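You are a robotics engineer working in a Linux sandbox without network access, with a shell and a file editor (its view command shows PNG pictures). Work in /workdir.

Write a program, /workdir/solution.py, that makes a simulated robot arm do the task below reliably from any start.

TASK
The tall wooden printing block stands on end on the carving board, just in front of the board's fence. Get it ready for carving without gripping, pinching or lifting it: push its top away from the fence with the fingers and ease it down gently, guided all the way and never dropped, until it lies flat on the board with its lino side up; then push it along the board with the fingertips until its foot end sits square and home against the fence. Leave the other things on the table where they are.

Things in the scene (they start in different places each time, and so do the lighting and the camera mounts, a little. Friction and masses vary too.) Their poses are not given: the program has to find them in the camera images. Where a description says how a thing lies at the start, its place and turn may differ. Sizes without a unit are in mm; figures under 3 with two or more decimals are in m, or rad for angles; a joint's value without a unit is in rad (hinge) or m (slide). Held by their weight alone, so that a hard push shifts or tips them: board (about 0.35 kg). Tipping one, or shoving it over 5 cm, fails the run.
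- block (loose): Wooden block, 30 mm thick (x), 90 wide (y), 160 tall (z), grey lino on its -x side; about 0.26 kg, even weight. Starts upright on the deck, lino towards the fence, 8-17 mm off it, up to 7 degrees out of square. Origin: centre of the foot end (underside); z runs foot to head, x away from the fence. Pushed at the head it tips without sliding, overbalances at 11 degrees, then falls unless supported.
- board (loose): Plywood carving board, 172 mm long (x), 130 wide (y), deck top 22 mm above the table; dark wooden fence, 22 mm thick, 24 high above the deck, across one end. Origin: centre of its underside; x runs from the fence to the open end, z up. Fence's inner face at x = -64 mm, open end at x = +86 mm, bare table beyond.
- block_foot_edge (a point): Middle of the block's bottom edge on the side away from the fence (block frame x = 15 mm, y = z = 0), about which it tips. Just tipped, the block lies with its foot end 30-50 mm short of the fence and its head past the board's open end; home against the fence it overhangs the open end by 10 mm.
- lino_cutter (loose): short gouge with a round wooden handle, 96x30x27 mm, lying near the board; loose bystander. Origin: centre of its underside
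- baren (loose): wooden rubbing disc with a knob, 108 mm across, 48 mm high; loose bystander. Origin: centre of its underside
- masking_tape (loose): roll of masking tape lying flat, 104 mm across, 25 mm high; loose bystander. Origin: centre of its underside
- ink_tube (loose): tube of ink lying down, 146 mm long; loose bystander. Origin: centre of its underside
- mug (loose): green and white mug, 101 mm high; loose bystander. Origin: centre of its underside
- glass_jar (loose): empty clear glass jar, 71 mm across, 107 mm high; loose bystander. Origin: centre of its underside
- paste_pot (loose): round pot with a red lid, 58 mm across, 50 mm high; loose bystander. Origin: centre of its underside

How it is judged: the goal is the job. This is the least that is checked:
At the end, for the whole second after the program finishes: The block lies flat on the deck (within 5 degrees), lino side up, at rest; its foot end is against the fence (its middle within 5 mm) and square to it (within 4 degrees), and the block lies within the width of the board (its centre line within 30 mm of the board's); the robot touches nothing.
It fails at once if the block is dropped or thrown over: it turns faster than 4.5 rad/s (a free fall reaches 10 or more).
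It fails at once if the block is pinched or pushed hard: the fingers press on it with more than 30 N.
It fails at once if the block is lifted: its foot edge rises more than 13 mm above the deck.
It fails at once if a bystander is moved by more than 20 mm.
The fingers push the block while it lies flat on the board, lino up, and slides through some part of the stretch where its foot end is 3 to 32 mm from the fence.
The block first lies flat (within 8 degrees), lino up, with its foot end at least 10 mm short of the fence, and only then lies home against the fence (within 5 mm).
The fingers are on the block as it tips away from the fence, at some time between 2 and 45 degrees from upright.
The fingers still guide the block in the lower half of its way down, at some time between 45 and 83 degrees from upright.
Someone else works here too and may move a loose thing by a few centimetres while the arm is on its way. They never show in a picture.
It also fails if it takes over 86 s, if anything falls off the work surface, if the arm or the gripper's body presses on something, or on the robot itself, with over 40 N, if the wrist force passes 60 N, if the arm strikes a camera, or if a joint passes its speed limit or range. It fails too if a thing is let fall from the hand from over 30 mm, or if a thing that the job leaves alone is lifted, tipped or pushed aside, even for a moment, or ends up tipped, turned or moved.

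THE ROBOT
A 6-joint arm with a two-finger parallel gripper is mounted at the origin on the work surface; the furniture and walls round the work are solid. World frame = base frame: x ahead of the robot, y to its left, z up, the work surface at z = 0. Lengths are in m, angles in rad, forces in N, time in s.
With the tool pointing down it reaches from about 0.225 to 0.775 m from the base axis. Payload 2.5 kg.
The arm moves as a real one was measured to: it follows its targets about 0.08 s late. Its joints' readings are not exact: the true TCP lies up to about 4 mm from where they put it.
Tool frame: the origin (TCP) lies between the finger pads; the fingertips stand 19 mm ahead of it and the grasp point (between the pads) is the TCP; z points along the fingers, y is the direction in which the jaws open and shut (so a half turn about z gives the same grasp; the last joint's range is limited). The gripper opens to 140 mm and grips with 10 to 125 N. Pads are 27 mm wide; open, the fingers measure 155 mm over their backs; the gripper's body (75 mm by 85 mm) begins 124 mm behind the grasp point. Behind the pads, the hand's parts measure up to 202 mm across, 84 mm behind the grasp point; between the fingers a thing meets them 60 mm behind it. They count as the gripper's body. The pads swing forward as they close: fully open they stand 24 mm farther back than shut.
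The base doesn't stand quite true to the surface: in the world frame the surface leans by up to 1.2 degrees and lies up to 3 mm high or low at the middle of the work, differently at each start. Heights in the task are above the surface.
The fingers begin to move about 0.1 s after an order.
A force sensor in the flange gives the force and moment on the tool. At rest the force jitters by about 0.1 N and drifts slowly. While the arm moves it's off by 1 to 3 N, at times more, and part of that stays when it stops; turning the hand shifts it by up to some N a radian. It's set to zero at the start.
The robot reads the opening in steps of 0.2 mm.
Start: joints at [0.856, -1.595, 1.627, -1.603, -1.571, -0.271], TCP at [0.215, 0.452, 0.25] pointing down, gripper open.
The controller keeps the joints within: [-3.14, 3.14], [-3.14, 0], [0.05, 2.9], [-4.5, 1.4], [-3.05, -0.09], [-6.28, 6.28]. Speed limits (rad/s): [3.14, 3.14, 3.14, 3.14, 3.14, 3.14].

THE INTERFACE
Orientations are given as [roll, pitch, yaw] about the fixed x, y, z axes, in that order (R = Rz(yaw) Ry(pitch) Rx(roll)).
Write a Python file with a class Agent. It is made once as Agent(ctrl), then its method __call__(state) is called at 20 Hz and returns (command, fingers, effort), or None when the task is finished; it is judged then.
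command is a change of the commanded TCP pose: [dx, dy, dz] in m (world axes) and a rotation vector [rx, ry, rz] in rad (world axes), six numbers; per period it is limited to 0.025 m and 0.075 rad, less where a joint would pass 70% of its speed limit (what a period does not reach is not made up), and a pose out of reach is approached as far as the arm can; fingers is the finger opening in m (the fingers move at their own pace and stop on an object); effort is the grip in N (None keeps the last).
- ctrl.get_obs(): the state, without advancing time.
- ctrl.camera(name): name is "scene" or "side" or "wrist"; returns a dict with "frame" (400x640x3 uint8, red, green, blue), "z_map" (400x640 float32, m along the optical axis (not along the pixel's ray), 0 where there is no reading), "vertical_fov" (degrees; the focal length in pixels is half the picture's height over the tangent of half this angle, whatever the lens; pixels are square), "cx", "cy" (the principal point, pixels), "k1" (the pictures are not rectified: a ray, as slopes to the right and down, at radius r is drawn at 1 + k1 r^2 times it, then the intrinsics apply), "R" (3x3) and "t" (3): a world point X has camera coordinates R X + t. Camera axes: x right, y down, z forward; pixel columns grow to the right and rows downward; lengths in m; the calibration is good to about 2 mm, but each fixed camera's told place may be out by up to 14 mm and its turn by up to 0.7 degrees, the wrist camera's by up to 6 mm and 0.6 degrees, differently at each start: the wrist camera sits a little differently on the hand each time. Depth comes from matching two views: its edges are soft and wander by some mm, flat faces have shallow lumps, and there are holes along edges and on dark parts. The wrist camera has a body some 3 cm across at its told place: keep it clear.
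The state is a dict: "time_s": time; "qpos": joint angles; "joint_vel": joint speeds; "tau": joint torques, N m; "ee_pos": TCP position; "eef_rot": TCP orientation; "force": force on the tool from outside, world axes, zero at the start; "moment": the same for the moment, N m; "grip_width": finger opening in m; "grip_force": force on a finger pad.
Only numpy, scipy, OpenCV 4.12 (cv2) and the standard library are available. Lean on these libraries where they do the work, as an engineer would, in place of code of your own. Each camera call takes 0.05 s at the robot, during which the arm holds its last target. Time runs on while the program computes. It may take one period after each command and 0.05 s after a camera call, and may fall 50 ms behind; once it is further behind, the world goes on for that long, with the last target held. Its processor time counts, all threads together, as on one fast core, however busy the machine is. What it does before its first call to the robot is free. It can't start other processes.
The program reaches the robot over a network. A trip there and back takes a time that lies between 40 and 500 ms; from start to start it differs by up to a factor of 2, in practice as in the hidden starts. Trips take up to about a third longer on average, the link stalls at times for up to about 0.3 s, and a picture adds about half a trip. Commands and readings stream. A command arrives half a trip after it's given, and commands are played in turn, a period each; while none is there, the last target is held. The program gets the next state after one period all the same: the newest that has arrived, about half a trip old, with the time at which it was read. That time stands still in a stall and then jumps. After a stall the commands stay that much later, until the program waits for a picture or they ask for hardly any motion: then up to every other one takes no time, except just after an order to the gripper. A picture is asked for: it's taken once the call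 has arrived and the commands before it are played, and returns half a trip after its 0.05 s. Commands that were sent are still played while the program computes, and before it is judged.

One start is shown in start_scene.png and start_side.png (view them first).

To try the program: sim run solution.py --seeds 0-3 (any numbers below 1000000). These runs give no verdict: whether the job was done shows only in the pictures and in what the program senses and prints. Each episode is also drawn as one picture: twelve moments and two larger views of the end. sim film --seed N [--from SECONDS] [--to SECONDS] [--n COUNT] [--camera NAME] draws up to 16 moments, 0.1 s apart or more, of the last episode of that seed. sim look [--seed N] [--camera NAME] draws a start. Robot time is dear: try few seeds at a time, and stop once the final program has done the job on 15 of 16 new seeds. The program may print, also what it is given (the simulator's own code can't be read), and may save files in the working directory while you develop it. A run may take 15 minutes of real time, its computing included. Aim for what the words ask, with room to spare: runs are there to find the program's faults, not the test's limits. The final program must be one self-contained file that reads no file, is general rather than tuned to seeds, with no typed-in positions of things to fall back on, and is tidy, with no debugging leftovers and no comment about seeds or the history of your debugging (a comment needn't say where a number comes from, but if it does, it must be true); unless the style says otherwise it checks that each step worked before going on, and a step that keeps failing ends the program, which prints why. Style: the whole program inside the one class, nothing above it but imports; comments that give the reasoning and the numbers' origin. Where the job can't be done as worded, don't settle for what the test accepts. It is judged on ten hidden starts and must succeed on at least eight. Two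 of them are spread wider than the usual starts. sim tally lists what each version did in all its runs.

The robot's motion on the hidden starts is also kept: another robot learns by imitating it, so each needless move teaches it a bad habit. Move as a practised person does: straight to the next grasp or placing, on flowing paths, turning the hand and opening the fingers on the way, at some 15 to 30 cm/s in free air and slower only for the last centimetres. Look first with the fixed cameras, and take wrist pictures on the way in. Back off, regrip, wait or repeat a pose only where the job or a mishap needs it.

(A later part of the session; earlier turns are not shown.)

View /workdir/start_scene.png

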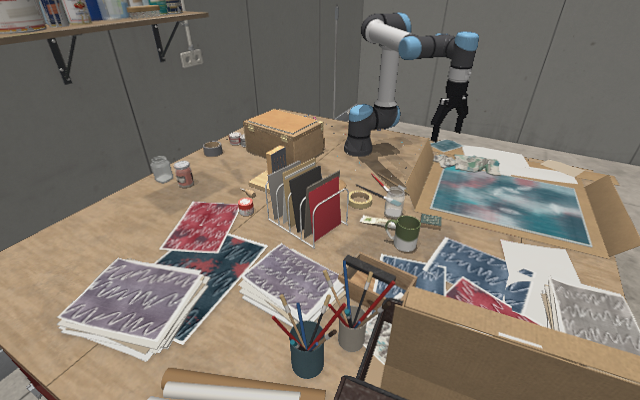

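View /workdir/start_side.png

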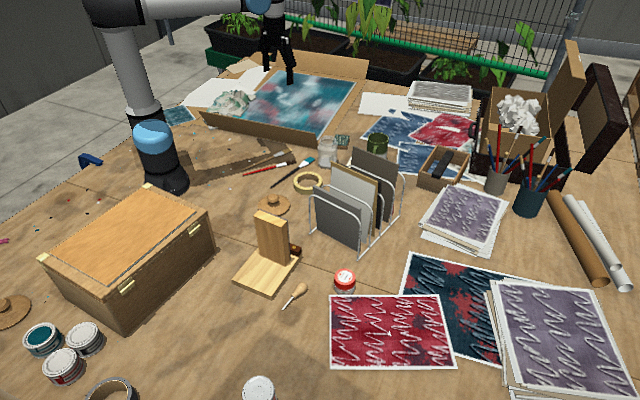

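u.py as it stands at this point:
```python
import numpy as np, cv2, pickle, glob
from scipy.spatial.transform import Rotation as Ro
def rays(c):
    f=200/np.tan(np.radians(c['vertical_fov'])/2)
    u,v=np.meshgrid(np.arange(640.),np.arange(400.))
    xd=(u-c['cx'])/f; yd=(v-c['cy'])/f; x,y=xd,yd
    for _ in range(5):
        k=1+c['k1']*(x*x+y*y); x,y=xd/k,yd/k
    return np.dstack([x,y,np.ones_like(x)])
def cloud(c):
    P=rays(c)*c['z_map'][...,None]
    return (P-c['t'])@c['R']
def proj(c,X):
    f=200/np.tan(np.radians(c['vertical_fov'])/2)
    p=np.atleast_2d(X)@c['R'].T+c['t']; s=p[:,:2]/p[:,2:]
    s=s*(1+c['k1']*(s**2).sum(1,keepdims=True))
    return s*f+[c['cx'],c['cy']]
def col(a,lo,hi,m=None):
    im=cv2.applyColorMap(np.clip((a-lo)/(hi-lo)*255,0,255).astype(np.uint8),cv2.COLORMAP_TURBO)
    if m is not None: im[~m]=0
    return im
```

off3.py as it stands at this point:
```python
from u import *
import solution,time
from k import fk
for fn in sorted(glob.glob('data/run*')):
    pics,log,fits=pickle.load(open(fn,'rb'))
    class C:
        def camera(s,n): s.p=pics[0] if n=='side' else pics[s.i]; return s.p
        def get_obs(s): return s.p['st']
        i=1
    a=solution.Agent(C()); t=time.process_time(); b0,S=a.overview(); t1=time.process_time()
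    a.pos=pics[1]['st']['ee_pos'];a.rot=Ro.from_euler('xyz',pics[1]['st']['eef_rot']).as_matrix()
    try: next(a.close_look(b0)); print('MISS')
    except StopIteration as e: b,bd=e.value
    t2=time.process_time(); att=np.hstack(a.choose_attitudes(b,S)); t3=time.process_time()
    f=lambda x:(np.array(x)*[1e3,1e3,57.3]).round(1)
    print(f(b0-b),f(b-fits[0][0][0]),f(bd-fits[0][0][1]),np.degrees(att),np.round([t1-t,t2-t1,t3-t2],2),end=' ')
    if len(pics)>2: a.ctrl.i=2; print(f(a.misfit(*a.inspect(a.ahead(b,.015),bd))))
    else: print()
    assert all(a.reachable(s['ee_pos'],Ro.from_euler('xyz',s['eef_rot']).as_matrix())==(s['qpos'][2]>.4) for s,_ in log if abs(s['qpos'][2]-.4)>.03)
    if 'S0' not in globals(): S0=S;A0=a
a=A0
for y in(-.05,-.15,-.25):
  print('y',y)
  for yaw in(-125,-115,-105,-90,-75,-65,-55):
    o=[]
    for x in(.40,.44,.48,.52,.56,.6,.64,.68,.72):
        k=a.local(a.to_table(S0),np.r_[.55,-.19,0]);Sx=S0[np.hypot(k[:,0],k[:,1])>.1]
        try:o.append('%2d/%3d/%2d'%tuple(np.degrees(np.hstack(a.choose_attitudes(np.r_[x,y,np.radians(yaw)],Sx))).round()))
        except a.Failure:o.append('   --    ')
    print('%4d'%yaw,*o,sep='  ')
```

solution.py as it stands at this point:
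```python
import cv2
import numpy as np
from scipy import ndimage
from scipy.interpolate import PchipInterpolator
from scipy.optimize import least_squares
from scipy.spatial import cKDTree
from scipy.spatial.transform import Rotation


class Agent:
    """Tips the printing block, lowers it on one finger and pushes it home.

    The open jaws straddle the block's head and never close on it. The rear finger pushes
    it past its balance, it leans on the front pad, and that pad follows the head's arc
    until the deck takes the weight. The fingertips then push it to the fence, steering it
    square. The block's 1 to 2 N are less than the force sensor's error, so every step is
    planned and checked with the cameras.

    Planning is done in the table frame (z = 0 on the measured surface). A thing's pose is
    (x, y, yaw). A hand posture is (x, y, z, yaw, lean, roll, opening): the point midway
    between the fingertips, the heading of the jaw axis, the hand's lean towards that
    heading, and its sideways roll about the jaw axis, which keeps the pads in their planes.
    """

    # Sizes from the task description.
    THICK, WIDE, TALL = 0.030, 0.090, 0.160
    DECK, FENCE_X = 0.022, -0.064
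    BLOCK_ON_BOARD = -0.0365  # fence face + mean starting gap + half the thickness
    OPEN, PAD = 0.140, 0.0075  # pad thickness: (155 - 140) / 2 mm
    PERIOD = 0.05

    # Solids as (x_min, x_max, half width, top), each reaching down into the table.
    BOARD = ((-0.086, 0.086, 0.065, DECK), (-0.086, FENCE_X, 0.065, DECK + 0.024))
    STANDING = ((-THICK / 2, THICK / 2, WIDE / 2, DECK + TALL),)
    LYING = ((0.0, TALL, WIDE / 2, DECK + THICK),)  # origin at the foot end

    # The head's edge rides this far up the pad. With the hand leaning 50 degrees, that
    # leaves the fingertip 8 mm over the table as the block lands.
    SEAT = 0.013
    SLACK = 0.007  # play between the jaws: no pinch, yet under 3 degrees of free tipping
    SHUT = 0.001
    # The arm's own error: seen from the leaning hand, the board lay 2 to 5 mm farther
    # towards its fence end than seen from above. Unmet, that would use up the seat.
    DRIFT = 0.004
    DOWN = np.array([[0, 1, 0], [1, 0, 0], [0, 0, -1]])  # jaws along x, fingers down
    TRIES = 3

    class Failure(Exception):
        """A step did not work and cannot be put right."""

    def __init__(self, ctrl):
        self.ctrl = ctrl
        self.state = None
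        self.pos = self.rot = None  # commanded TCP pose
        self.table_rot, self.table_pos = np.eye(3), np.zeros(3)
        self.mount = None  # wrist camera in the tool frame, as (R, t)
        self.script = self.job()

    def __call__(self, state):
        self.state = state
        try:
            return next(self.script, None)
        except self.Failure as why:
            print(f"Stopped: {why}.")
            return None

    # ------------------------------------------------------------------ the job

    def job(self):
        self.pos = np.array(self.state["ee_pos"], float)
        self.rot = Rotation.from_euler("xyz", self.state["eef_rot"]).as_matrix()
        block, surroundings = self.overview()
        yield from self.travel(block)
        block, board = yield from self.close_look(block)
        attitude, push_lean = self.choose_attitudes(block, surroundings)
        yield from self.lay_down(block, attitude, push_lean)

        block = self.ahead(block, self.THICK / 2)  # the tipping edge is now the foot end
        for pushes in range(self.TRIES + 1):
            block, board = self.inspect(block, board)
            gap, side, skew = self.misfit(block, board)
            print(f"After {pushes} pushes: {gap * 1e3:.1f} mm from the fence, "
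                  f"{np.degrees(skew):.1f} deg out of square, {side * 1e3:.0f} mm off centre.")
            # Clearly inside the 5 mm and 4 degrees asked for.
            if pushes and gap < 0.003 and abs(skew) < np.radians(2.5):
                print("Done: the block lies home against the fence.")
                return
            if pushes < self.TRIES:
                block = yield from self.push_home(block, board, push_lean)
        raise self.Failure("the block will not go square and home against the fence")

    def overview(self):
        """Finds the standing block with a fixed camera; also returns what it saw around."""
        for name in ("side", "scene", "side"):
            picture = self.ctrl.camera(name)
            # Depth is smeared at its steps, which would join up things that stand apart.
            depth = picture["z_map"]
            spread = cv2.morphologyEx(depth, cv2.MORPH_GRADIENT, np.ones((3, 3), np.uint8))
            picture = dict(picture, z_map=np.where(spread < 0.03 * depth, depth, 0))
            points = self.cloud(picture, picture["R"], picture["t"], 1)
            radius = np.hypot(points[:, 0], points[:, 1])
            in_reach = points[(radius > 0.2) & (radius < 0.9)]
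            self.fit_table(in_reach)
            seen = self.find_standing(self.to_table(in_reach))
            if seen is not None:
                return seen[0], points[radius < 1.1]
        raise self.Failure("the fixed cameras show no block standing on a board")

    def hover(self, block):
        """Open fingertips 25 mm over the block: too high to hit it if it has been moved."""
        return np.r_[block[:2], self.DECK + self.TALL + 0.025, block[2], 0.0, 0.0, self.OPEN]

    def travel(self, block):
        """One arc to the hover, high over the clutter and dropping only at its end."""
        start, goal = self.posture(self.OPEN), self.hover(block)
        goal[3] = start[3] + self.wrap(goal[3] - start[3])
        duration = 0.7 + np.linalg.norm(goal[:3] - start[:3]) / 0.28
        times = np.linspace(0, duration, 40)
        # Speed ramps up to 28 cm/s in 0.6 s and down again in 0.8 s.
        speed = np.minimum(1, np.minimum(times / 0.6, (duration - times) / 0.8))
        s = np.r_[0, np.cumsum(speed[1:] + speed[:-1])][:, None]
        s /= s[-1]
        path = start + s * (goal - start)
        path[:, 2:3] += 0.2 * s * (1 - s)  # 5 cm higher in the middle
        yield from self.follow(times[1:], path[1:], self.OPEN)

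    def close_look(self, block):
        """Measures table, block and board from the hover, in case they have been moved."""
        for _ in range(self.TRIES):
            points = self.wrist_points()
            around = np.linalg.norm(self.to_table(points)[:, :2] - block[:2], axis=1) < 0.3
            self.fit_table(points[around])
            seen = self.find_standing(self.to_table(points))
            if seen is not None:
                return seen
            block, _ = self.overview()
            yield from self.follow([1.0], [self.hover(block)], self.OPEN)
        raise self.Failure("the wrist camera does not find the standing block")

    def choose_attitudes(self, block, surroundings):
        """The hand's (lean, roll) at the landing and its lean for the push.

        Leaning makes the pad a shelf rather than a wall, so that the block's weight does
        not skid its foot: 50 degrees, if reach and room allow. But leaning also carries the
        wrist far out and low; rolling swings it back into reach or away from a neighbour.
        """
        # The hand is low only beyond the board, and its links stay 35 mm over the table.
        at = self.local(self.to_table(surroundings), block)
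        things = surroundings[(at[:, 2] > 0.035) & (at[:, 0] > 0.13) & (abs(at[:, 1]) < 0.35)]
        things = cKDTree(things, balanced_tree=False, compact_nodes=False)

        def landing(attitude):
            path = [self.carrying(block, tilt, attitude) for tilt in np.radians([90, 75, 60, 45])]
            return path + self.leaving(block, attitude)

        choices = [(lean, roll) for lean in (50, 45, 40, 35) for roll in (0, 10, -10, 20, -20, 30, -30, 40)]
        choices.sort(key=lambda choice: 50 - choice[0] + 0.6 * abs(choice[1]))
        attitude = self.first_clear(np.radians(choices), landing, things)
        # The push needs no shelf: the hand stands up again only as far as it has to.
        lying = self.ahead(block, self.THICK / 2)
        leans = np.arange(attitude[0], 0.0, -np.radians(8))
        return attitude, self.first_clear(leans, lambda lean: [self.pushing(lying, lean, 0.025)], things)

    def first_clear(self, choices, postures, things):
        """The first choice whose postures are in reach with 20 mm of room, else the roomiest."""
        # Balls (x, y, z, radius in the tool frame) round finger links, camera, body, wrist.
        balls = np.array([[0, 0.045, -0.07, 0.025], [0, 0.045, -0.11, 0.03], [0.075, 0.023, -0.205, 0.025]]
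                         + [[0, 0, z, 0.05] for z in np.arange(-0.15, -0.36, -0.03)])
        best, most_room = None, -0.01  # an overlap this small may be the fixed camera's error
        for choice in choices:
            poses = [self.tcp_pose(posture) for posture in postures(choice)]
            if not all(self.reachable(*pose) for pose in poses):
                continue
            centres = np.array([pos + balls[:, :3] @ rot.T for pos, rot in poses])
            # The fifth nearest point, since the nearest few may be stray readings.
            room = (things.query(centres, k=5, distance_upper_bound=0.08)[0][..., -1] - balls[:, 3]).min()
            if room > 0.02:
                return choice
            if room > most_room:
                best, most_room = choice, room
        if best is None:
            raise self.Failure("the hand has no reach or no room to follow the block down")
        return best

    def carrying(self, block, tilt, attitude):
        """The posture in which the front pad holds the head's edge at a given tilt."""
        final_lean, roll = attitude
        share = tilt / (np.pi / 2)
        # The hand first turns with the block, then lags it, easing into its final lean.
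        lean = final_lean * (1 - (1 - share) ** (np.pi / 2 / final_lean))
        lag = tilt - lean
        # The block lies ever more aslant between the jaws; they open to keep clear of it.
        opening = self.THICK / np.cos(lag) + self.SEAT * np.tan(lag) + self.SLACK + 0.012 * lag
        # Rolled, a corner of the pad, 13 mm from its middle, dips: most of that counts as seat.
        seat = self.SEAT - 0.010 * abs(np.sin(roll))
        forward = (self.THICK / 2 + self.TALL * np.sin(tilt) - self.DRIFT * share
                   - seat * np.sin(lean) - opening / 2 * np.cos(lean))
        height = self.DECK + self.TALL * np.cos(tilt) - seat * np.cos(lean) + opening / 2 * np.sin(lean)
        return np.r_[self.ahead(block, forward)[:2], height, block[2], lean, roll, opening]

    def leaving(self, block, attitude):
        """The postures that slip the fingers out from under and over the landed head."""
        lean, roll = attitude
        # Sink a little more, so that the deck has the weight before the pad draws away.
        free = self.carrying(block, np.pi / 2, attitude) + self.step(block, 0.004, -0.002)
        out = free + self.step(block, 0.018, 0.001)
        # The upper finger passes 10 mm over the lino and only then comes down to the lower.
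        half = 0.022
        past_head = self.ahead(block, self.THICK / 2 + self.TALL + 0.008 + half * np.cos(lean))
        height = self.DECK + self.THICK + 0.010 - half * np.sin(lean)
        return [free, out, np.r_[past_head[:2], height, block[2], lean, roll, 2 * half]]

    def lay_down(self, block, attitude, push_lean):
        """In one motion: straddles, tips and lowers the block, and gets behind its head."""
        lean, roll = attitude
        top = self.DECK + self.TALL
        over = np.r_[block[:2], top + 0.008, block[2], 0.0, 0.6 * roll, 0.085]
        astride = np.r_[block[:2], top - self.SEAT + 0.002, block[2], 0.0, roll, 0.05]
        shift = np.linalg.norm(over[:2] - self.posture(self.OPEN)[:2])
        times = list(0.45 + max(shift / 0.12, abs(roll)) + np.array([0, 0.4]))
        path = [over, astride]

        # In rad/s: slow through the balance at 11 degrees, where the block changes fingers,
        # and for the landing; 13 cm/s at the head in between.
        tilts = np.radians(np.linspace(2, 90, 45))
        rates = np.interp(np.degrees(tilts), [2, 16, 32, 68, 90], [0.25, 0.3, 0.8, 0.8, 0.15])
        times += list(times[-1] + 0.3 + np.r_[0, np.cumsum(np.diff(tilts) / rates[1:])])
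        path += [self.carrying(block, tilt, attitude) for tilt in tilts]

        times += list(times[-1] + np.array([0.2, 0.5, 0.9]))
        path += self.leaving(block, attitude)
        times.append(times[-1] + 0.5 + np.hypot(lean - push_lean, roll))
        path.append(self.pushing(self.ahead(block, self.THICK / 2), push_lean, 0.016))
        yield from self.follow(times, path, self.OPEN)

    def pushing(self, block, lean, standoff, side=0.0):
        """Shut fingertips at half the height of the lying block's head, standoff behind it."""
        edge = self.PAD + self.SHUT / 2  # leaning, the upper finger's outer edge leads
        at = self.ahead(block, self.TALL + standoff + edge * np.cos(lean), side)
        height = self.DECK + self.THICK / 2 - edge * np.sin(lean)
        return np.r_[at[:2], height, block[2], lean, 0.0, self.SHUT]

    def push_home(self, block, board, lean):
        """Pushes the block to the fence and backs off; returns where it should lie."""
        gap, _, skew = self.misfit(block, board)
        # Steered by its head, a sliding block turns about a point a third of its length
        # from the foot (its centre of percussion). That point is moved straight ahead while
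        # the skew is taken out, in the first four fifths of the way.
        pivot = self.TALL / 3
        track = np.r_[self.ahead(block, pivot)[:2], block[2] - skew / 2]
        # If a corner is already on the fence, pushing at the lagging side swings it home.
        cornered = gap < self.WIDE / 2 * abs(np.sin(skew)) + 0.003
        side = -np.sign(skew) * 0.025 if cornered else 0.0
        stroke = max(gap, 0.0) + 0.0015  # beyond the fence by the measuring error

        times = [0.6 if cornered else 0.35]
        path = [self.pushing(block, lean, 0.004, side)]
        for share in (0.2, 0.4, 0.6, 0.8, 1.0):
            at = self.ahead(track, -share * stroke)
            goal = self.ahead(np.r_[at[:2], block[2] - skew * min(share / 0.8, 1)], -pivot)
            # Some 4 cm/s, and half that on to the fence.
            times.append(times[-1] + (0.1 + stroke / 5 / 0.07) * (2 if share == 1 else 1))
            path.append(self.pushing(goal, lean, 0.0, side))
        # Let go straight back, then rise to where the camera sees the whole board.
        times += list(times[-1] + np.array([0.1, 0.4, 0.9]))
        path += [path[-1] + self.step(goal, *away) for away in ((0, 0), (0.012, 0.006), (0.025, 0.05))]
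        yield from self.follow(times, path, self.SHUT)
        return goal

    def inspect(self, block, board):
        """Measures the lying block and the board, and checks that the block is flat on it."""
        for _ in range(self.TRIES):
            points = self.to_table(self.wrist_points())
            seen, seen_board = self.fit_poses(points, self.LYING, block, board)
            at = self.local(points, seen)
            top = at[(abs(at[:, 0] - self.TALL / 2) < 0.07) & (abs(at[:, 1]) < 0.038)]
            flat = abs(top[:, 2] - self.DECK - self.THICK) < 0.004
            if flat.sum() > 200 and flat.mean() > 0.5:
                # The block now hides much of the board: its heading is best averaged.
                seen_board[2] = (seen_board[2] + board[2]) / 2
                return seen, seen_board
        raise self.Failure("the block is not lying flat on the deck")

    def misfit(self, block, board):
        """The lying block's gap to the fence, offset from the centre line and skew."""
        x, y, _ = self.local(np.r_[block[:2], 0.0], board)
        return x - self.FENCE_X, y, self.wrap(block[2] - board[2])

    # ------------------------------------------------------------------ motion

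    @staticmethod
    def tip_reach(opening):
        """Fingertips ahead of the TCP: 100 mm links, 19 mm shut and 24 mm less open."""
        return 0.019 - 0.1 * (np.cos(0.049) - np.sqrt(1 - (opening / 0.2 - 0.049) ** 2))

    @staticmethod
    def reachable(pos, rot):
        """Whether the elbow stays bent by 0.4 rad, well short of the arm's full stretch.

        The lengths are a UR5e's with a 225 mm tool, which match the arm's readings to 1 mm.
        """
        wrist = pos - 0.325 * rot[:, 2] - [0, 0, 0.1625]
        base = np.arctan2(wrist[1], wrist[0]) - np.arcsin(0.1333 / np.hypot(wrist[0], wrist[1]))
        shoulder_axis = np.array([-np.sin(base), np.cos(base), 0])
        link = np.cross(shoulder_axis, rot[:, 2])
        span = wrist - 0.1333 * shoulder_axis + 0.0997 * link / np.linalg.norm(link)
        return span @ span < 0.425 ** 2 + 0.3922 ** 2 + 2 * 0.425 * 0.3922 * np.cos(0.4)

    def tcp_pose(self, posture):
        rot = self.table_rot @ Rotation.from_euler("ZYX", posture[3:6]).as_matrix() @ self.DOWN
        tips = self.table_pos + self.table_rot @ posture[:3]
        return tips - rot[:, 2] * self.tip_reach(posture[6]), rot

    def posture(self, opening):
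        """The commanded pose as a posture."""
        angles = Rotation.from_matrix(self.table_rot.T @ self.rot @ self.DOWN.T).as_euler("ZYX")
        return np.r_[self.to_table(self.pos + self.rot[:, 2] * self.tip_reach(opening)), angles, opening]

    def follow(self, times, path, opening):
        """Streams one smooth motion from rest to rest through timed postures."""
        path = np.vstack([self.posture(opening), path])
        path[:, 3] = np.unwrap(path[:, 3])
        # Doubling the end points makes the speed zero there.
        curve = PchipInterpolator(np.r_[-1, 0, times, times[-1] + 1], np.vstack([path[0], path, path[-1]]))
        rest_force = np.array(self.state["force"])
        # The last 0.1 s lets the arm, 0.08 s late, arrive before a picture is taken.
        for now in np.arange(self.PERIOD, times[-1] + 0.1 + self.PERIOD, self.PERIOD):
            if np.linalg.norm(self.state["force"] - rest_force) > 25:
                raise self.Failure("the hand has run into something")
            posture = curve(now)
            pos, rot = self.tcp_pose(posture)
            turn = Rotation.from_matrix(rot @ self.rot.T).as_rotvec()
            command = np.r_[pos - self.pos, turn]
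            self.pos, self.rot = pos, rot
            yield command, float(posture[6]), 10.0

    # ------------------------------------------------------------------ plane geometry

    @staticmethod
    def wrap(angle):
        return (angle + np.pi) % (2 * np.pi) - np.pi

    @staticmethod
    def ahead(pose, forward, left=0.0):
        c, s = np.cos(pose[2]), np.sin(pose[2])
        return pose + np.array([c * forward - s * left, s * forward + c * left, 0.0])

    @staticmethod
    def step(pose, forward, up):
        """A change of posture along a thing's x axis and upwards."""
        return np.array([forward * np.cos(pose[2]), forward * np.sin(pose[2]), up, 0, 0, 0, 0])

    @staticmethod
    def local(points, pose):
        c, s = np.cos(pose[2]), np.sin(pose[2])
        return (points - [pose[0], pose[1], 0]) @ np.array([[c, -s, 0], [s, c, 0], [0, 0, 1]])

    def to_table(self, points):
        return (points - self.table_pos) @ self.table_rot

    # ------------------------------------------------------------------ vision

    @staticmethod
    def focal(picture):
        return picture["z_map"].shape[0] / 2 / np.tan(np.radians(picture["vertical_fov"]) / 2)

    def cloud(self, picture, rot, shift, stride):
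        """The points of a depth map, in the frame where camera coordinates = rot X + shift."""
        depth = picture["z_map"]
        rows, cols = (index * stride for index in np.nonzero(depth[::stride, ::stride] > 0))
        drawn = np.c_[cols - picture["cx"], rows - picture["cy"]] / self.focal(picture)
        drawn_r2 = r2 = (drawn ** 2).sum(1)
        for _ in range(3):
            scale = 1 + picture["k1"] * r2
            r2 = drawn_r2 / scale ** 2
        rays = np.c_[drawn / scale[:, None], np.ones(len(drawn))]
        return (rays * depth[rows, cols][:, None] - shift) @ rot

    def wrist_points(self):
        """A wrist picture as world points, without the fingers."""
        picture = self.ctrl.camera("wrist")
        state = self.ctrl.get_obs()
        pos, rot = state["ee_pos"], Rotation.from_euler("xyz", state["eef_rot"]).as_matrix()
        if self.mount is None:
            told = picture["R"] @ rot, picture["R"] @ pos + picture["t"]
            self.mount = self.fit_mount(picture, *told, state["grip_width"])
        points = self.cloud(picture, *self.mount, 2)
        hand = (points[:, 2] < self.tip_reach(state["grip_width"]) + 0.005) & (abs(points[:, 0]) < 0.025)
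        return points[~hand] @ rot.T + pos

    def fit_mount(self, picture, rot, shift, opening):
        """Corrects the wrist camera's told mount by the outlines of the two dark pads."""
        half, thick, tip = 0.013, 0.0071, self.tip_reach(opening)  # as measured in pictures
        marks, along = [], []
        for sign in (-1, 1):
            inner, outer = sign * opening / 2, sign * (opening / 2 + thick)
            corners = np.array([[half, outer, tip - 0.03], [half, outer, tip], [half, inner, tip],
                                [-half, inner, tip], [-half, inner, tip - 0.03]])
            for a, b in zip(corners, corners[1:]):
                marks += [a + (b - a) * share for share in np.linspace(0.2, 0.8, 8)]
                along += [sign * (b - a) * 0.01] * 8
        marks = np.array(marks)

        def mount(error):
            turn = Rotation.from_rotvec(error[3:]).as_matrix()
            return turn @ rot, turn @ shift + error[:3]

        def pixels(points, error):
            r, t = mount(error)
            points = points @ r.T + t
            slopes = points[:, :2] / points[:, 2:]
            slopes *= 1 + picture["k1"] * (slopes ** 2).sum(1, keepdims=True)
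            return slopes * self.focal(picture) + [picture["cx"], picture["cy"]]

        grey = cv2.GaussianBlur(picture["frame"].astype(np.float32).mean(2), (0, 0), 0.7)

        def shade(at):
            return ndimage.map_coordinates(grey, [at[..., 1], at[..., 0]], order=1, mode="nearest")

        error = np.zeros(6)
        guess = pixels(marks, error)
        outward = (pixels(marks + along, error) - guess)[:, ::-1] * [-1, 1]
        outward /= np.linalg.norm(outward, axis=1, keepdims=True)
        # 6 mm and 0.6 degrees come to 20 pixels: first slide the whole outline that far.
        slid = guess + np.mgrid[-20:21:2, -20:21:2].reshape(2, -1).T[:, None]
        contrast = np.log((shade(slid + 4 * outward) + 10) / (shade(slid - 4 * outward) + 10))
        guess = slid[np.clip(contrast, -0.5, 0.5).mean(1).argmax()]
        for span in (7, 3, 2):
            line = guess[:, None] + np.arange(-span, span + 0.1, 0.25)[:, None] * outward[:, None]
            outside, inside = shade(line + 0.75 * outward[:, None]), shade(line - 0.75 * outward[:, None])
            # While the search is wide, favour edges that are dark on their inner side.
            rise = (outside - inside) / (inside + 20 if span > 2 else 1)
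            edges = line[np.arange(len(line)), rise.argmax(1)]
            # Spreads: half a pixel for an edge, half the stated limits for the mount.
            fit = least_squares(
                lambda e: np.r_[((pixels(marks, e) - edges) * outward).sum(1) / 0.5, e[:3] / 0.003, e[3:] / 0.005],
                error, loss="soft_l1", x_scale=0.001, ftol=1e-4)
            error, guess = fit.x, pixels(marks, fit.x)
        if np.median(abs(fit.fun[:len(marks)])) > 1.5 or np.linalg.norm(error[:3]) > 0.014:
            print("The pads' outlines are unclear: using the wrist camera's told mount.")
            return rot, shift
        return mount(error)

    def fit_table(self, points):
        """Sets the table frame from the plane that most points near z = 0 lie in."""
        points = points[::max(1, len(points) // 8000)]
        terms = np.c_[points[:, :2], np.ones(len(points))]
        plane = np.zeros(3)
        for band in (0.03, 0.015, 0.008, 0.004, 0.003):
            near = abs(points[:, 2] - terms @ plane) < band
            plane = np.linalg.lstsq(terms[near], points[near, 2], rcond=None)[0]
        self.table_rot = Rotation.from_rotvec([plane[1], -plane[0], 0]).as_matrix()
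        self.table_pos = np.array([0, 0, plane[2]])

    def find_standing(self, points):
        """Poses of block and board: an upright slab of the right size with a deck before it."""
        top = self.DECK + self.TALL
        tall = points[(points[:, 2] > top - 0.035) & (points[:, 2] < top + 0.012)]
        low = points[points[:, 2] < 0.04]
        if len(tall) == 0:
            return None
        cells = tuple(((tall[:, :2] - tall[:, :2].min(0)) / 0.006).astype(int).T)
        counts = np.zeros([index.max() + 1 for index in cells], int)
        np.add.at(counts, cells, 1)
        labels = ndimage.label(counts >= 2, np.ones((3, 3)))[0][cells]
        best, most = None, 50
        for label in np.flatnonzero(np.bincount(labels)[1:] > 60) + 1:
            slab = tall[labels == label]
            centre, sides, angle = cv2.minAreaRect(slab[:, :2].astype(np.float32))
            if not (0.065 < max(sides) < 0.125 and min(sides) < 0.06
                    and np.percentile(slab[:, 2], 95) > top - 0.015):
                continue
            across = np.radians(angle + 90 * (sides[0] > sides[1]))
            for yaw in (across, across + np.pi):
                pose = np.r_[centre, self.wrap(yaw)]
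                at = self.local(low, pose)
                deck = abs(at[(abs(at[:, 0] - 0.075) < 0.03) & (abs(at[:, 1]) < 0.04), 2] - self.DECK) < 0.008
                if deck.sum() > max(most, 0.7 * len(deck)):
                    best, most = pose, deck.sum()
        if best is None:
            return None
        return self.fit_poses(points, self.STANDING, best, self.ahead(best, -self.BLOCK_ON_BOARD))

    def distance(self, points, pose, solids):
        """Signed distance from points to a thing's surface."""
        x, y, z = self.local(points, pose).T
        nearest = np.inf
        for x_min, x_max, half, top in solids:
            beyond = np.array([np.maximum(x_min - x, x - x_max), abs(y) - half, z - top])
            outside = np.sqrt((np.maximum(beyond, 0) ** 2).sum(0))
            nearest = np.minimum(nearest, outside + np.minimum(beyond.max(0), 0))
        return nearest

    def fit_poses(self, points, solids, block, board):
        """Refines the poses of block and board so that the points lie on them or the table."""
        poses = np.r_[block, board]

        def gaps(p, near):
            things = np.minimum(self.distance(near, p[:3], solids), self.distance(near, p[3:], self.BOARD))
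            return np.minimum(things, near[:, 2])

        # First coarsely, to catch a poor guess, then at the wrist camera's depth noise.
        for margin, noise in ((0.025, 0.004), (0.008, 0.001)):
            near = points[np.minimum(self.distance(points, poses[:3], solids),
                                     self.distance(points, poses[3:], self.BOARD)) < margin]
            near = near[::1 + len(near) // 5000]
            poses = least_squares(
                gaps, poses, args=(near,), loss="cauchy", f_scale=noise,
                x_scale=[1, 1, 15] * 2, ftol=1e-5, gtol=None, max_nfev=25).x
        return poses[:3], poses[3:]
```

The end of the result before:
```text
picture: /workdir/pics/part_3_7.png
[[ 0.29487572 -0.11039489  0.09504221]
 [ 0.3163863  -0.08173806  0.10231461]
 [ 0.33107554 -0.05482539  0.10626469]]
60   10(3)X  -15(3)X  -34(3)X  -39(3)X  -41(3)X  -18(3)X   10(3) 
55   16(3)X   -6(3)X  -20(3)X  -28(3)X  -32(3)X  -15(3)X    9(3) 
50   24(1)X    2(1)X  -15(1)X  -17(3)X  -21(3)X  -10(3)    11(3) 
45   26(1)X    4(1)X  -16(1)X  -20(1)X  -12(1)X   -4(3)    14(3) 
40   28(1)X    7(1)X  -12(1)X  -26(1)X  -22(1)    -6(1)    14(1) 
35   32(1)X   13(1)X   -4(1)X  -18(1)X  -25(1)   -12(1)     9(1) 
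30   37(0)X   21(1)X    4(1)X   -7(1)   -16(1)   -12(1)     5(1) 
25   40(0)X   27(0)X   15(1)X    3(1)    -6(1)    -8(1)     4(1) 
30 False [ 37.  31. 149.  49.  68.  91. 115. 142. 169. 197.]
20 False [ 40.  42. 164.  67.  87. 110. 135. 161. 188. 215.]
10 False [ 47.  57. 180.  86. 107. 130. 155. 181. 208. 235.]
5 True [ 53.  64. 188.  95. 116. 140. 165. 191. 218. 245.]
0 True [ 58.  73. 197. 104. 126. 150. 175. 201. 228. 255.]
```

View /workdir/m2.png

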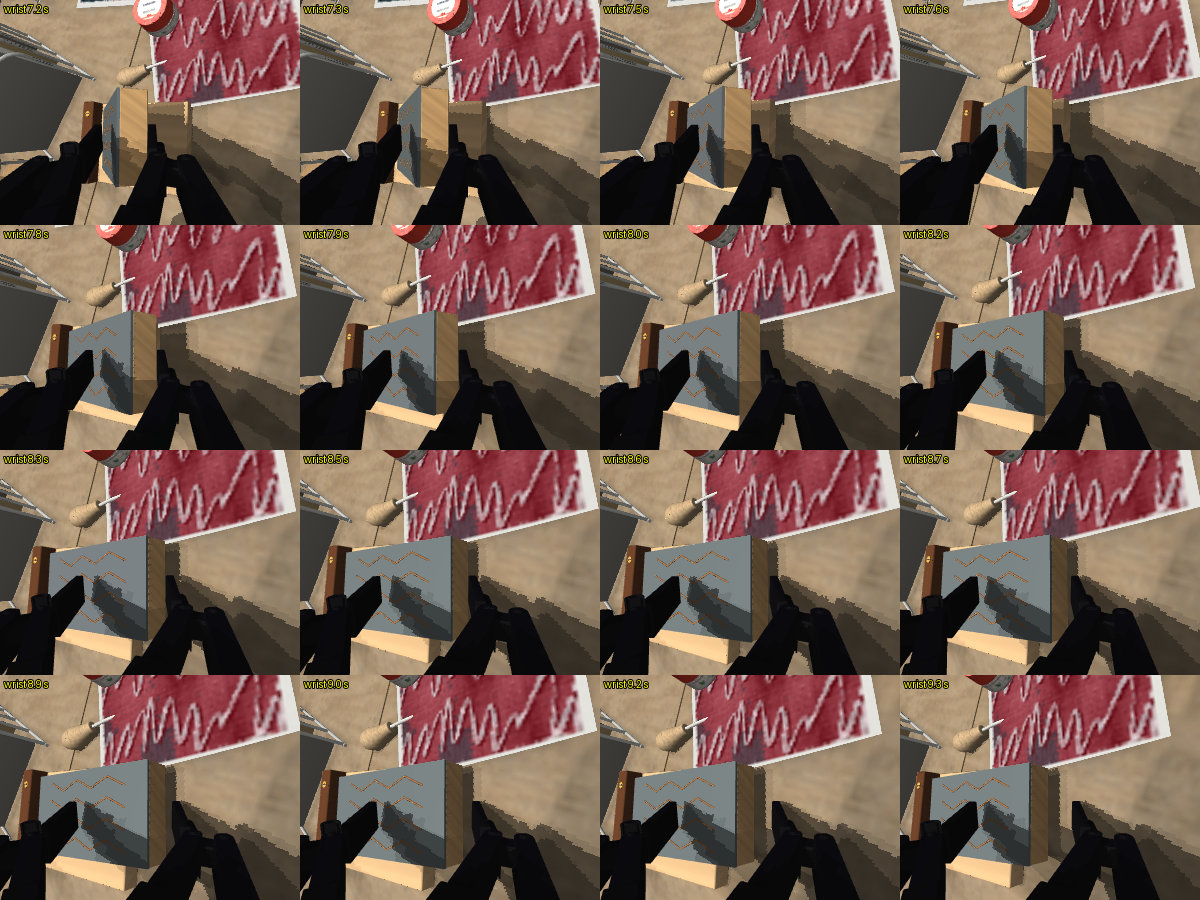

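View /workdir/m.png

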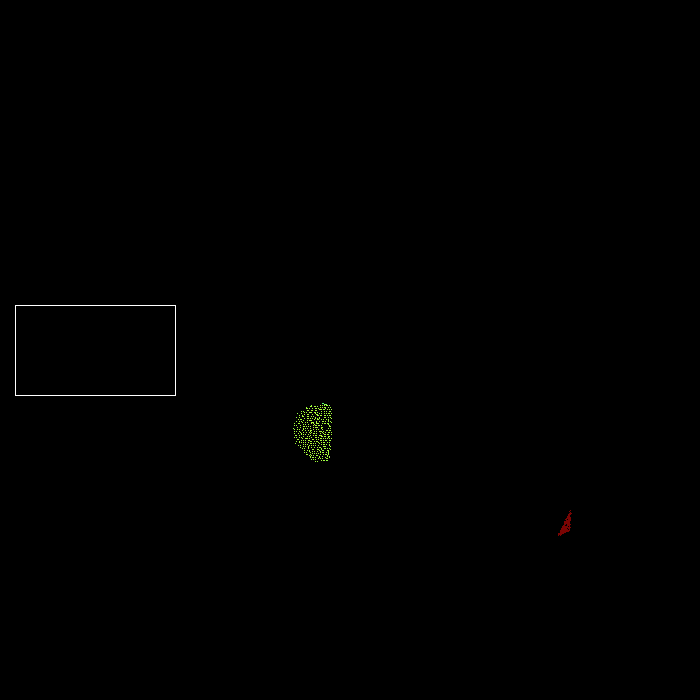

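```bash
cd /workdir; python3 - <<'E'
from u import *
import solution
d=pickle.load(open(glob.glob('data/cap*')[0],'rb'));a=solution.Agent(None);ims=[]
for n in('side','scene'):
  for th in (.03,):
    c=d[n];z=c['z_map'];sp=cv2.morphologyEx(z,cv2.MORPH_GRADIENT,np.ones((3,3),np.uint8));c=dict(c,z_map=np.where(sp<th*z,z,0))
    P=a.cloud(c,c['R'],c['t'],1);r=np.hypot(P[:,0],P[:,1]);a.fit_table(P[(r>.2)&(r<.9)]);print(a.table_pos,a.table_rot[:,2]);P=a.to_table(P)
    H=np.full((250,250),-1.);i=((1.1-P[:,0])/.004).astype(int);j=((.1-P[:,1])/.004).astype(int);k=(i>=0)&(i<250)&(j>=0)&(j<250)
    np.maximum.at(H,(i[k],j[k]),P[k,2]);ims.append(cv2.resize(col(H,-.02,.2,H>-1),None,fx=3.6,fy=3.6,interpolation=0))
    q=P[(np.hypot(P[:,0]-.72,P[:,1]+.52)<.07)&(P[:,2]>.04)];print(len(q),np.percentile(q,[1,50,99],axis=0).round(3))
cv2.imwrite('m.png',np.hstack(ims))
pics,log,fits=pickle.load(open('data/run_1799217084822.pkl','rb'))
for s,_ in log:
    if 8<s['time_s']<9.2: print(round(s['time_s'],2),s['ee_pos'][2].round(4),s['force'].round(1))
E
sim film --seed 7 --from 8.2 --to 8.7 --n 6 --camera wrist;  cp $(ls -t pics/part*|head -1) m2.png
```

View /workdir/m.png

View /workdir/m2.png

```text
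[ 0.          0.         -0.00920369] [-0.01022993 -0.02431512  0.999652  ]
243 [[ 0.686 -0.533  0.099]
 [ 0.707 -0.517  0.104]
 [ 0.734 -0.502  0.107]]
[ 0.          0.         -0.01619259] [ 0.00204282 -0.02795715  0.99960704]
192 [[ 0.686 -0.534  0.04 ]
 [ 0.717 -0.508  0.08 ]
 [ 0.736 -0.491  0.105]]
8.02 0.0737 [-0.1 -5.  -1.3]
8.07 0.0705 [-0.  -4.8 -2. ]
8.12 0.0675 [-1.  -4.6 -2.2]
8.16 0.0651 [-0.1 -4.1 -1.8]
8.21 0.0626 [-0.1 -4.4 -1.5]
8.27 0.0598 [-0.  -5.3 -2. ]
8.32 0.0576 [-0.9 -5.  -2. ]
8.37 0.0556 [ 0.8 -5.  -2.6]
8.42 0.0538 [-0.3 -4.1 -1.9]
8.46 0.0524 [ 0.5 -4.3 -1.6]
8.52 0.0506 [-0.2 -4.8 -1.5]
8.57 0.0492 [-0.3 -4.1 -0.1]
8.62 0.048 [-0.3 -4.  -0.1]
8.67 0.0467 [-0.3 -4.2 -0.4]
8.71 0.0458 [-0.  -4.1 -1.1]
8.76 0.0448 [-0.2 -4.3 -0.5]
8.82 0.0438 [-0.4 -3.5 -0.9]
8.87 0.0431 [ 0.  -3.5 -1.3]
8.92 0.0424 [-0.1 -3.8 -1.2]
8.96 0.042 [ 0.2 -3.2 -0.8]
9.02 0.0417 [-0.6 -2.6 -0.6]
9.06 0.0417 [-0.2 -2.8 -1.2]
9.12 0.0418 [-0.3 -3.4 -1.5]
9.16 0.0419 [ 0.3 -3.1 -1.2]
picture: /workdir/pics/part_4_7.png
```

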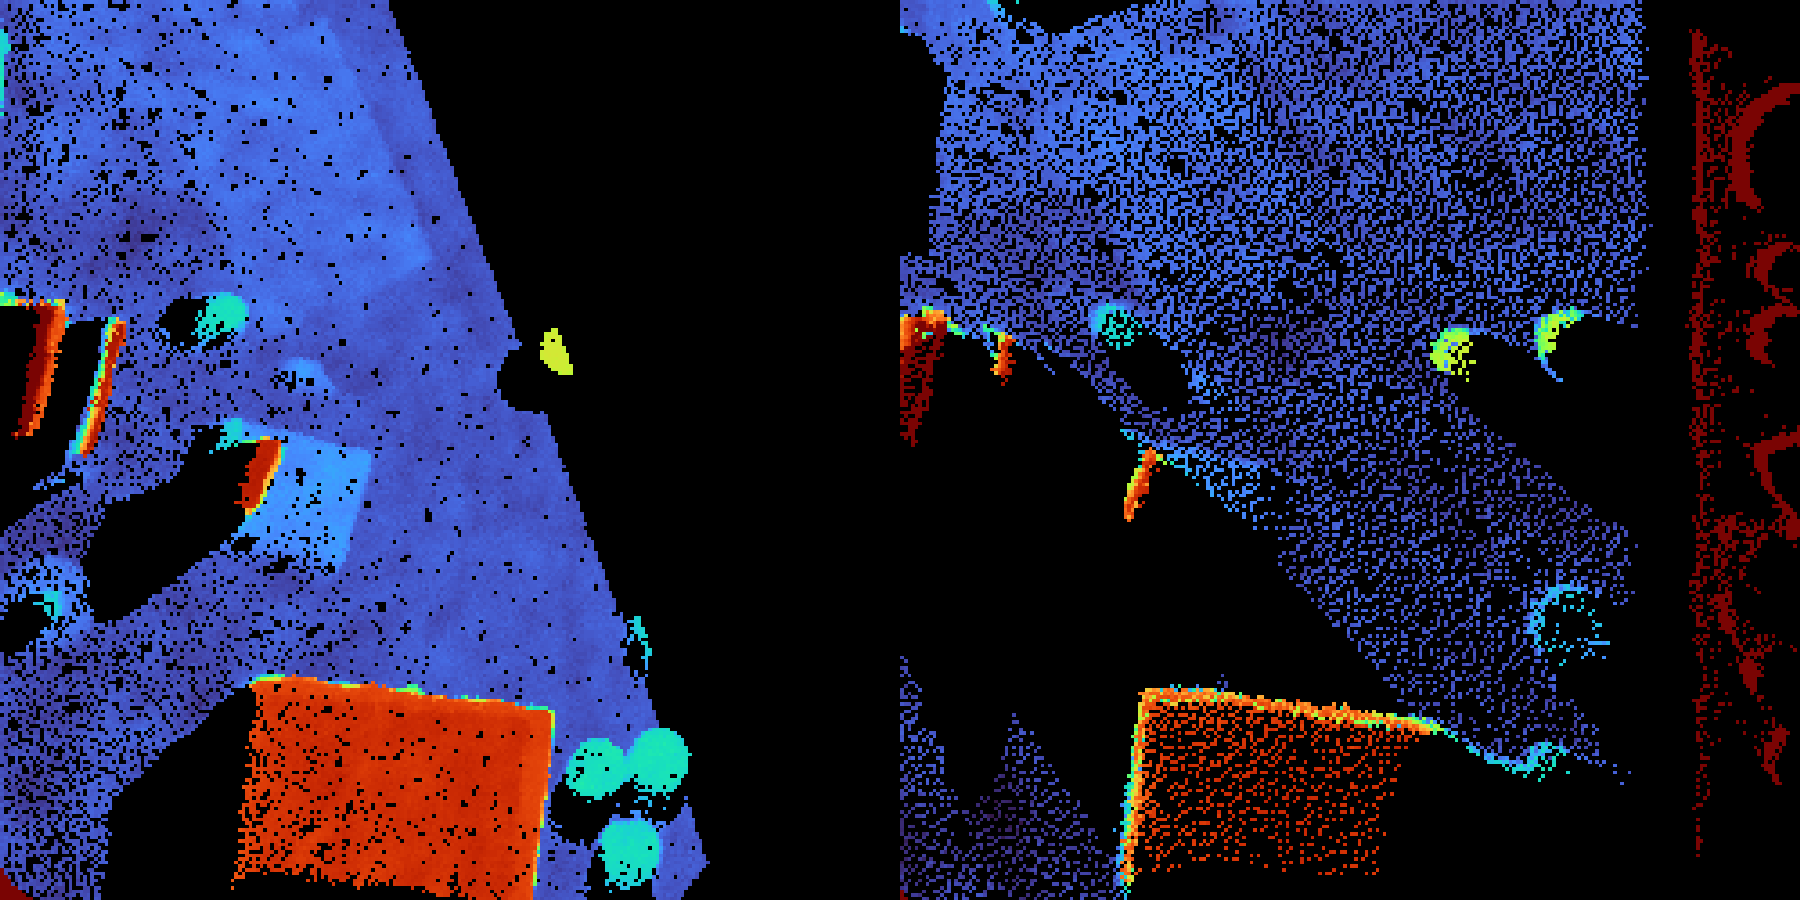

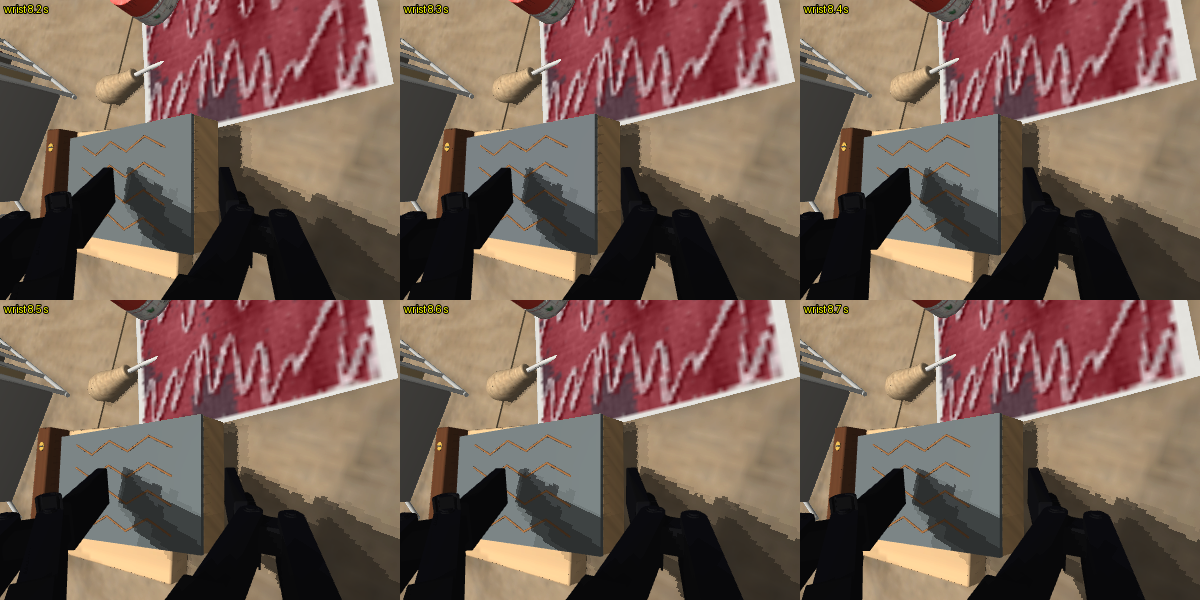

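```bash
cd /workdir; python3 - <<'E'
s=open('solution.py').read()
def rep(a,b):
    global s
    assert s.count(a)==1,a
    s=s.replace(a,b)
def between(a,b,new):
    global s
    s=s[:s.index(a)]+new+s[s.index(b):]
rep("from scipy.spatial import cKDTree\n","")
between("    def job(","    def hover(",'''    def job(self):
        self.pos = np.array(self.state["ee_pos"], float)
        self.rot = Rotation.from_euler("xyz", self.state["eef_rot"]).as_matrix()
        block, obstacles = self.overview()
        yield from self.travel(block)
        block, board = yield from self.close_look(block)
        attitude, push_lean = self.choose_attitudes(block, obstacles)
        yield from self.lay_down(block, attitude, push_lean)

        block = self.ahead(block, self.THICK / 2)  # the tipping edge is now the foot end
        board = self.ahead(board, -self.DRIFT * push_lean / self.LEAN)
        block, board = self.inspect(block, board)
        for _ in range(self.TRIES):
            block = yield from self.push_home(block, board, push_lean)
            block, board = self.inspect(block, board)
            gap, side, skew = self.misfit(block, board)
            print(f"Pushed: {gap * 1e3:.1f} mm from the fence, {np.degrees(skew):.1f} deg out of "
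                  f"square, {side * 1e3:.0f} mm off the centre line.")
            # Clearly inside the 5 mm, 4 degrees and 30 mm asked for.
            if gap < 0.003 and abs(skew) < np.radians(2.5) and abs(side) < 0.025:
                print("Done: the block lies home against the fence.")
                return
        raise self.Failure("the block will not go square and home against the fence")

    def overview(self):
        """The standing block and the tops of all things, from the two fixed cameras."""
        for _ in range(self.TRIES):
            block, obstacles = None, []
            # The side camera faces the deck; the scene camera sees the far table's edge.
            for picture in [self.ctrl.camera(name) for name in ("side", "scene")]:
                # Depth is smeared at its steps, which would join up things that stand apart.
                depth = picture["z_map"]
                spread = cv2.morphologyEx(depth, cv2.MORPH_GRADIENT, np.ones((3, 3), np.uint8))
                picture = dict(picture, z_map=np.where(spread < 0.03 * depth, depth, 0))
                points = self.cloud(picture, picture["R"], picture["t"], 1)
                radius = np.hypot(points[:, 0], points[:, 1])
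                in_reach = points[(radius > 0.2) & (radius < 0.9)]
                self.fit_table(in_reach)
                obstacles.append(self.column_tops(self.to_table(points[radius < 1.1])))
                if block is None:
                    block, _ = self.find_standing(self.to_table(in_reach))
            if block is not None:
                return block, np.vstack(obstacles)
        raise self.Failure("the fixed cameras show no block standing on a board")

''')
rep('''            seen = self.find_standing(self.to_table(points))
            if seen is not None:
                return seen
''','''            block, board = self.find_standing(self.to_table(points))
            if block is not None:
                return block, board
''')
rep('''        if len(tall) == 0:
            return None
''','''        if len(tall) == 0:
            return None, None
''')
rep('''        if best is None:
            return None
''','''        if best is None:
            return None, None
''')
rep("def choose_attitudes(self, block, surroundings)","def choose_attitudes(self, block, obstacles)")
between("        # The hand is low only beyond the board","    def carrying(",'''        # The hand is low only beyond the board, which ends 0.125 m from the block.
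        at = self.local(obstacles, block)
        obstacles = obstacles[(abs(at[:, 0] - 0.35) < 0.2) & (abs(at[:, 1]) < 0.35)]

        def landing(attitude):
            path = [self.carrying(block, tilt, attitude) for tilt in np.radians([90, 75, 60, 45])]
            return path + self.leaving(block, attitude)

        # With less lean the head creeps down the pad, so a degree of it costs more than roll.
        options = [(2.0 * less + 0.4 * abs(roll), np.array([self.LEAN - np.radians(less), np.radians(roll)]))
                   for less in (0, 5, 10, 15) for roll in range(-30, 51, 10)]
        attitude = self.cheapest(options, landing, obstacles)
        # The push needs no shelf: the hand stands up again only as far as it has to.
        lying = self.ahead(block, self.THICK / 2)
        options = [(np.degrees(attitude[0] - lean) / 2, lean) for lean in np.linspace(attitude[0], 0.03, 7)]
        return attitude, self.cheapest(options, lambda lean: [self.pushing(lying, lean, 0.025)], obstacles)

    def cheapest(self, options, postures, obstacles):
        """The best of (cost, choice) in reach; each mm of room short of 20 costs 3 more."""
        # Balls (x, y, z, radius in the tool frame) round finger links, camera, body, wrist.
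        balls = np.array([[0, 0.045, -0.07, 0.025], [0, 0.045, -0.11, 0.03], [0.075, 0.023, -0.205, 0.025]]
                         + [[0, 0, z, 0.05] for z in np.arange(-0.15, -0.36, -0.03)])
        best, least = None, np.inf
        for cost, choice in sorted(options, key=lambda option: option[0]):
            if cost >= least:
                break
            poses = [self.tcp_pose(posture) for posture in postures(choice)]
            if not all(self.reachable(*pose) for pose in poses):
                continue
            centres = self.to_table(np.array([pos + balls[:, :3] @ rot.T for pos, rot in poses]))
            apart = centres[:, :, None] - obstacles
            apart[..., 2] = np.maximum(apart[..., 2], 0)  # a column is solid below its top
            room = (np.linalg.norm(apart, axis=3) - balls[:, 3:]).min(initial=0.02)
            cost += 3000 * (0.02 - room)
            # The balls are generous by about 10 mm; a deeper overlap is a collision.
            if room > -0.01 and cost < least:
                best, least = choice, cost
        if best is None:
            raise self.Failure("the hand has no reach or no room to follow the block down")
        return best

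''')
rep('''    SLACK = 0.007''','''    LEAN = np.radians(50)
    SLACK = 0.007''')
between("    def inspect(","    def misfit(",'''    def inspect(self, block, board):
        """Measures the lying block and the board, and checks that the block is flat on it."""
        for _ in range(self.TRIES):
            points = self.to_table(self.wrist_points())
            seen, seen_board = self.fit_poses(points, self.LYING, block, board)
            at = self.local(points, seen)
            top = at[(abs(at[:, 0] - self.TALL / 2) < 0.07) & (abs(at[:, 1]) < 0.038)]
            flat = abs(top[:, 2] - self.DECK - self.THICK) < 0.005
            if flat.sum() < 200 or flat.mean() < 0.7:
                continue
            # The block now hides much of the board: its heading is best averaged with the
            # earlier one, and without the fence in view the earlier pose is the better.
            raised = points[points[:, 2] > self.DECK + 0.008]
            if (self.distance(raised, seen_board, self.BOARD[1:]) < 0.003).sum() > 30:
                board = np.r_[seen_board[:2], (seen_board[2] + board[2]) / 2]
            return seen, board
        raise self.Failure("the block is not lying flat on the deck")

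''')
rep('''    def find_standing(''','''    @staticmethod
    def column_tops(points):
        """The highest point in each 10 mm cell that holds several over 30 mm high."""
        points = points[points[:, 2] > 0.03]
        points = points[np.argsort(-points[:, 2])]
        cells = np.floor(points[:, :2] / 0.01) @ [1000, 1]
        _, highest, counts = np.unique(cells, return_index=True, return_counts=True)
        return points[highest[counts >= 3]]

    def find_standing(''')
open('solution.py','w').write(s)
E
cat > off4.py <<'E'
from u import *
import solution,time
d=pickle.load(open(glob.glob('data/cap*')[0],'rb'))
class C:
    def camera(s,n): return d[n]
a=solution.Agent(C());t=time.process_time();b,O=a.overview();print(b,len(O),time.process_time()-t)
O=O[np.hypot(O[:,0]-b[0],O[:,1]-b[1])>.1];O=O[np.hypot(O[:,0]-.74,O[:,1]+.15)>.06];mt=0
for y in(-.08,-.15,-.22):
  print('y',y)
  for yaw in(-125,-115,-105,-90,-75,-65,-55):
    o=[]
    for x in(.40,.44,.48,.52,.56,.6,.64,.68,.72):
        t=time.process_time()
        try:o.append('%2d/%3d/%2d'%tuple(np.degrees(np.hstack(a.choose_attitudes(np.r_[x,y,np.radians(yaw)],O))).round()))
        except a.Failure:o.append('   --    ')
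        mt=max(mt,time.process_time()-t)
    print('%4d'%yaw,*o,sep='  ')
print(mt)
for p in([.648,-.223,-66],[.648,-.155,-71],[.598,-.21,-77]): print(np.degrees(np.hstack(a.choose_attitudes(np.r_[p[:2],np.radians(p[2])],O))))
E
OMP_NUM_THREADS=1 python3 off4.py
```

```text
[ 0.56837965 -0.1797118  -1.974618  ] 3983 0.389489913
y -0.08
-125     --         --         --      50/-30/ 2  50/-20/26  50/-10/42  50/  0/50  50/  0/50  50/  0/50
-115     --         --      50/-20/ 2  50/-10/26  50/  0/50  50/  0/50  50/  0/50  50/  0/50  50/  0/50
-105     --      50/-20/ 2  50/  0/42  50/  0/50  50/  0/50  50/  0/50  50/  0/50  50/  0/50  50/  0/50
 -90  50/  0/50  50/  0/50  50/  0/50  50/  0/50  50/  0/50  50/  0/50  50/  0/50  50/ 10/42  50/ 10/34
 -75  50/  0/50  50/  0/50  50/  0/50  50/  0/50  50/  0/42  50/ 10/34  50/ 20/26  50/ 20/18  50/ 30/10
 -65  50/  0/50  50/  0/50  50/  0/50  50/ 10/42  50/ 20/34  50/ 20/26  50/ 30/18  50/ 40/10  50/ 40/ 2
 -55  50/  0/50  50/  0/50  50/ 10/42  50/ 20/34  50/ 30/26  50/ 40/18  50/ 40/10  45/ 50/ 2     --    
y -0.15
-125     --         --         --      50/-30/ 2  50/-10/26  50/  0/42  50/  0/50  50/  0/50  50/  0/50
-115     --         --      50/-20/ 2  50/-10/34  50/  0/50  50/  0/50  50/  0/50  50/  0/50  50/  0/50
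-105     --      50/-20/ 2  50/  0/50  50/  0/50  50/  0/50  50/  0/50  50/  0/50  50/  0/50  50/  0/50
 -90  50/  0/50  50/  0/50  50/  0/50  50/  0/50  50/  0/50  50/  0/50  50/ 10/42  50/ 20/26  50/ 30/18
 -75  50/  0/50  50/  0/50  50/  0/50  50/ 10/42  50/ 20/34  50/ 20/26  50/ 30/18  50/ 50/10  35/ 30/ 7
 -65  50/  0/50  50/  0/42  50/ 10/42  50/ 20/34  50/ 30/26  50/ 40/18  50/ 50/10  35/ 30/ 7     --    
 -55  50/  0/50  50/ 20/42  50/ 30/34  50/ 40/26  50/ 40/18  45/ 50/16  35/ 40/ 7  35/ 50/ 2     --    
y -0.22
-125     --         --         --      50/-20/ 2  50/-10/34  50/  0/50  50/  0/50  50/  0/50  50/  0/50
-115     --         --      50/-20/ 2  50/  0/50  50/  0/50  50/  0/50  50/  0/50  50/  0/50  50/  0/50
-105     --      50/-10/10  50/  0/50  50/  0/50  50/  0/50  50/  0/50  50/  0/50  50/ 10/42  50/ 10/34
 -90  50/  0/50  50/  0/50  50/  0/50  50/  0/42  50/ 10/42  50/ 10/34  50/ 20/26  50/ 30/ 2  50/ 50/ 2
 -75  50/  0/50  50/ 10/42  50/ 20/34  50/ 20/26  50/ 30/26  50/ 30/ 2  50/ 50/ 2     --         --    
 -65  50/ 10/42  50/ 20/34  50/ 30/26  50/ 40/26  50/ 40/10  50/ 50/ 2     --         --         --    
 -55  50/ 30/34  50/ 40/34  50/ 40/26  50/ 50/18  45/ 50/16     --         --         --         --    
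0.2462363380000001
/workdir/solution.py:315: RuntimeWarning: invalid value encountered in arcsin
  base = np.arctan2(wrist[1], wrist[0]) - np.arcsin(0.1333 / np.hypot(wrist[0], wrist[1]))
Traceback (most recent call last):
  File "/workdir/off4.py", line 19, in <module>
    for p in([.648,-.223,-66],[.648,-.155,-71],[.598,-.21,-77]): print(np.degrees(np.hstack(a.choose_attitudes(np.r_[p[:2],np.radians(p[2])],O))))
                                                                                            ~~~~~~~~~~~~~~~~~~^^^^^^^^^^^^^^^^^^^^^^^^^^^^^^^^^
  File "/workdir/solution.py", line 163, in choose_attitudes
    attitude = self.cheapest(options, landing, obstacles)
  File "/workdir/solution.py", line 190, in cheapest
    raise self.Failure("the hand has no reach or no room to follow the block down")
solution.Agent.Failure: the hand has no reach or no room to follow the block down
```

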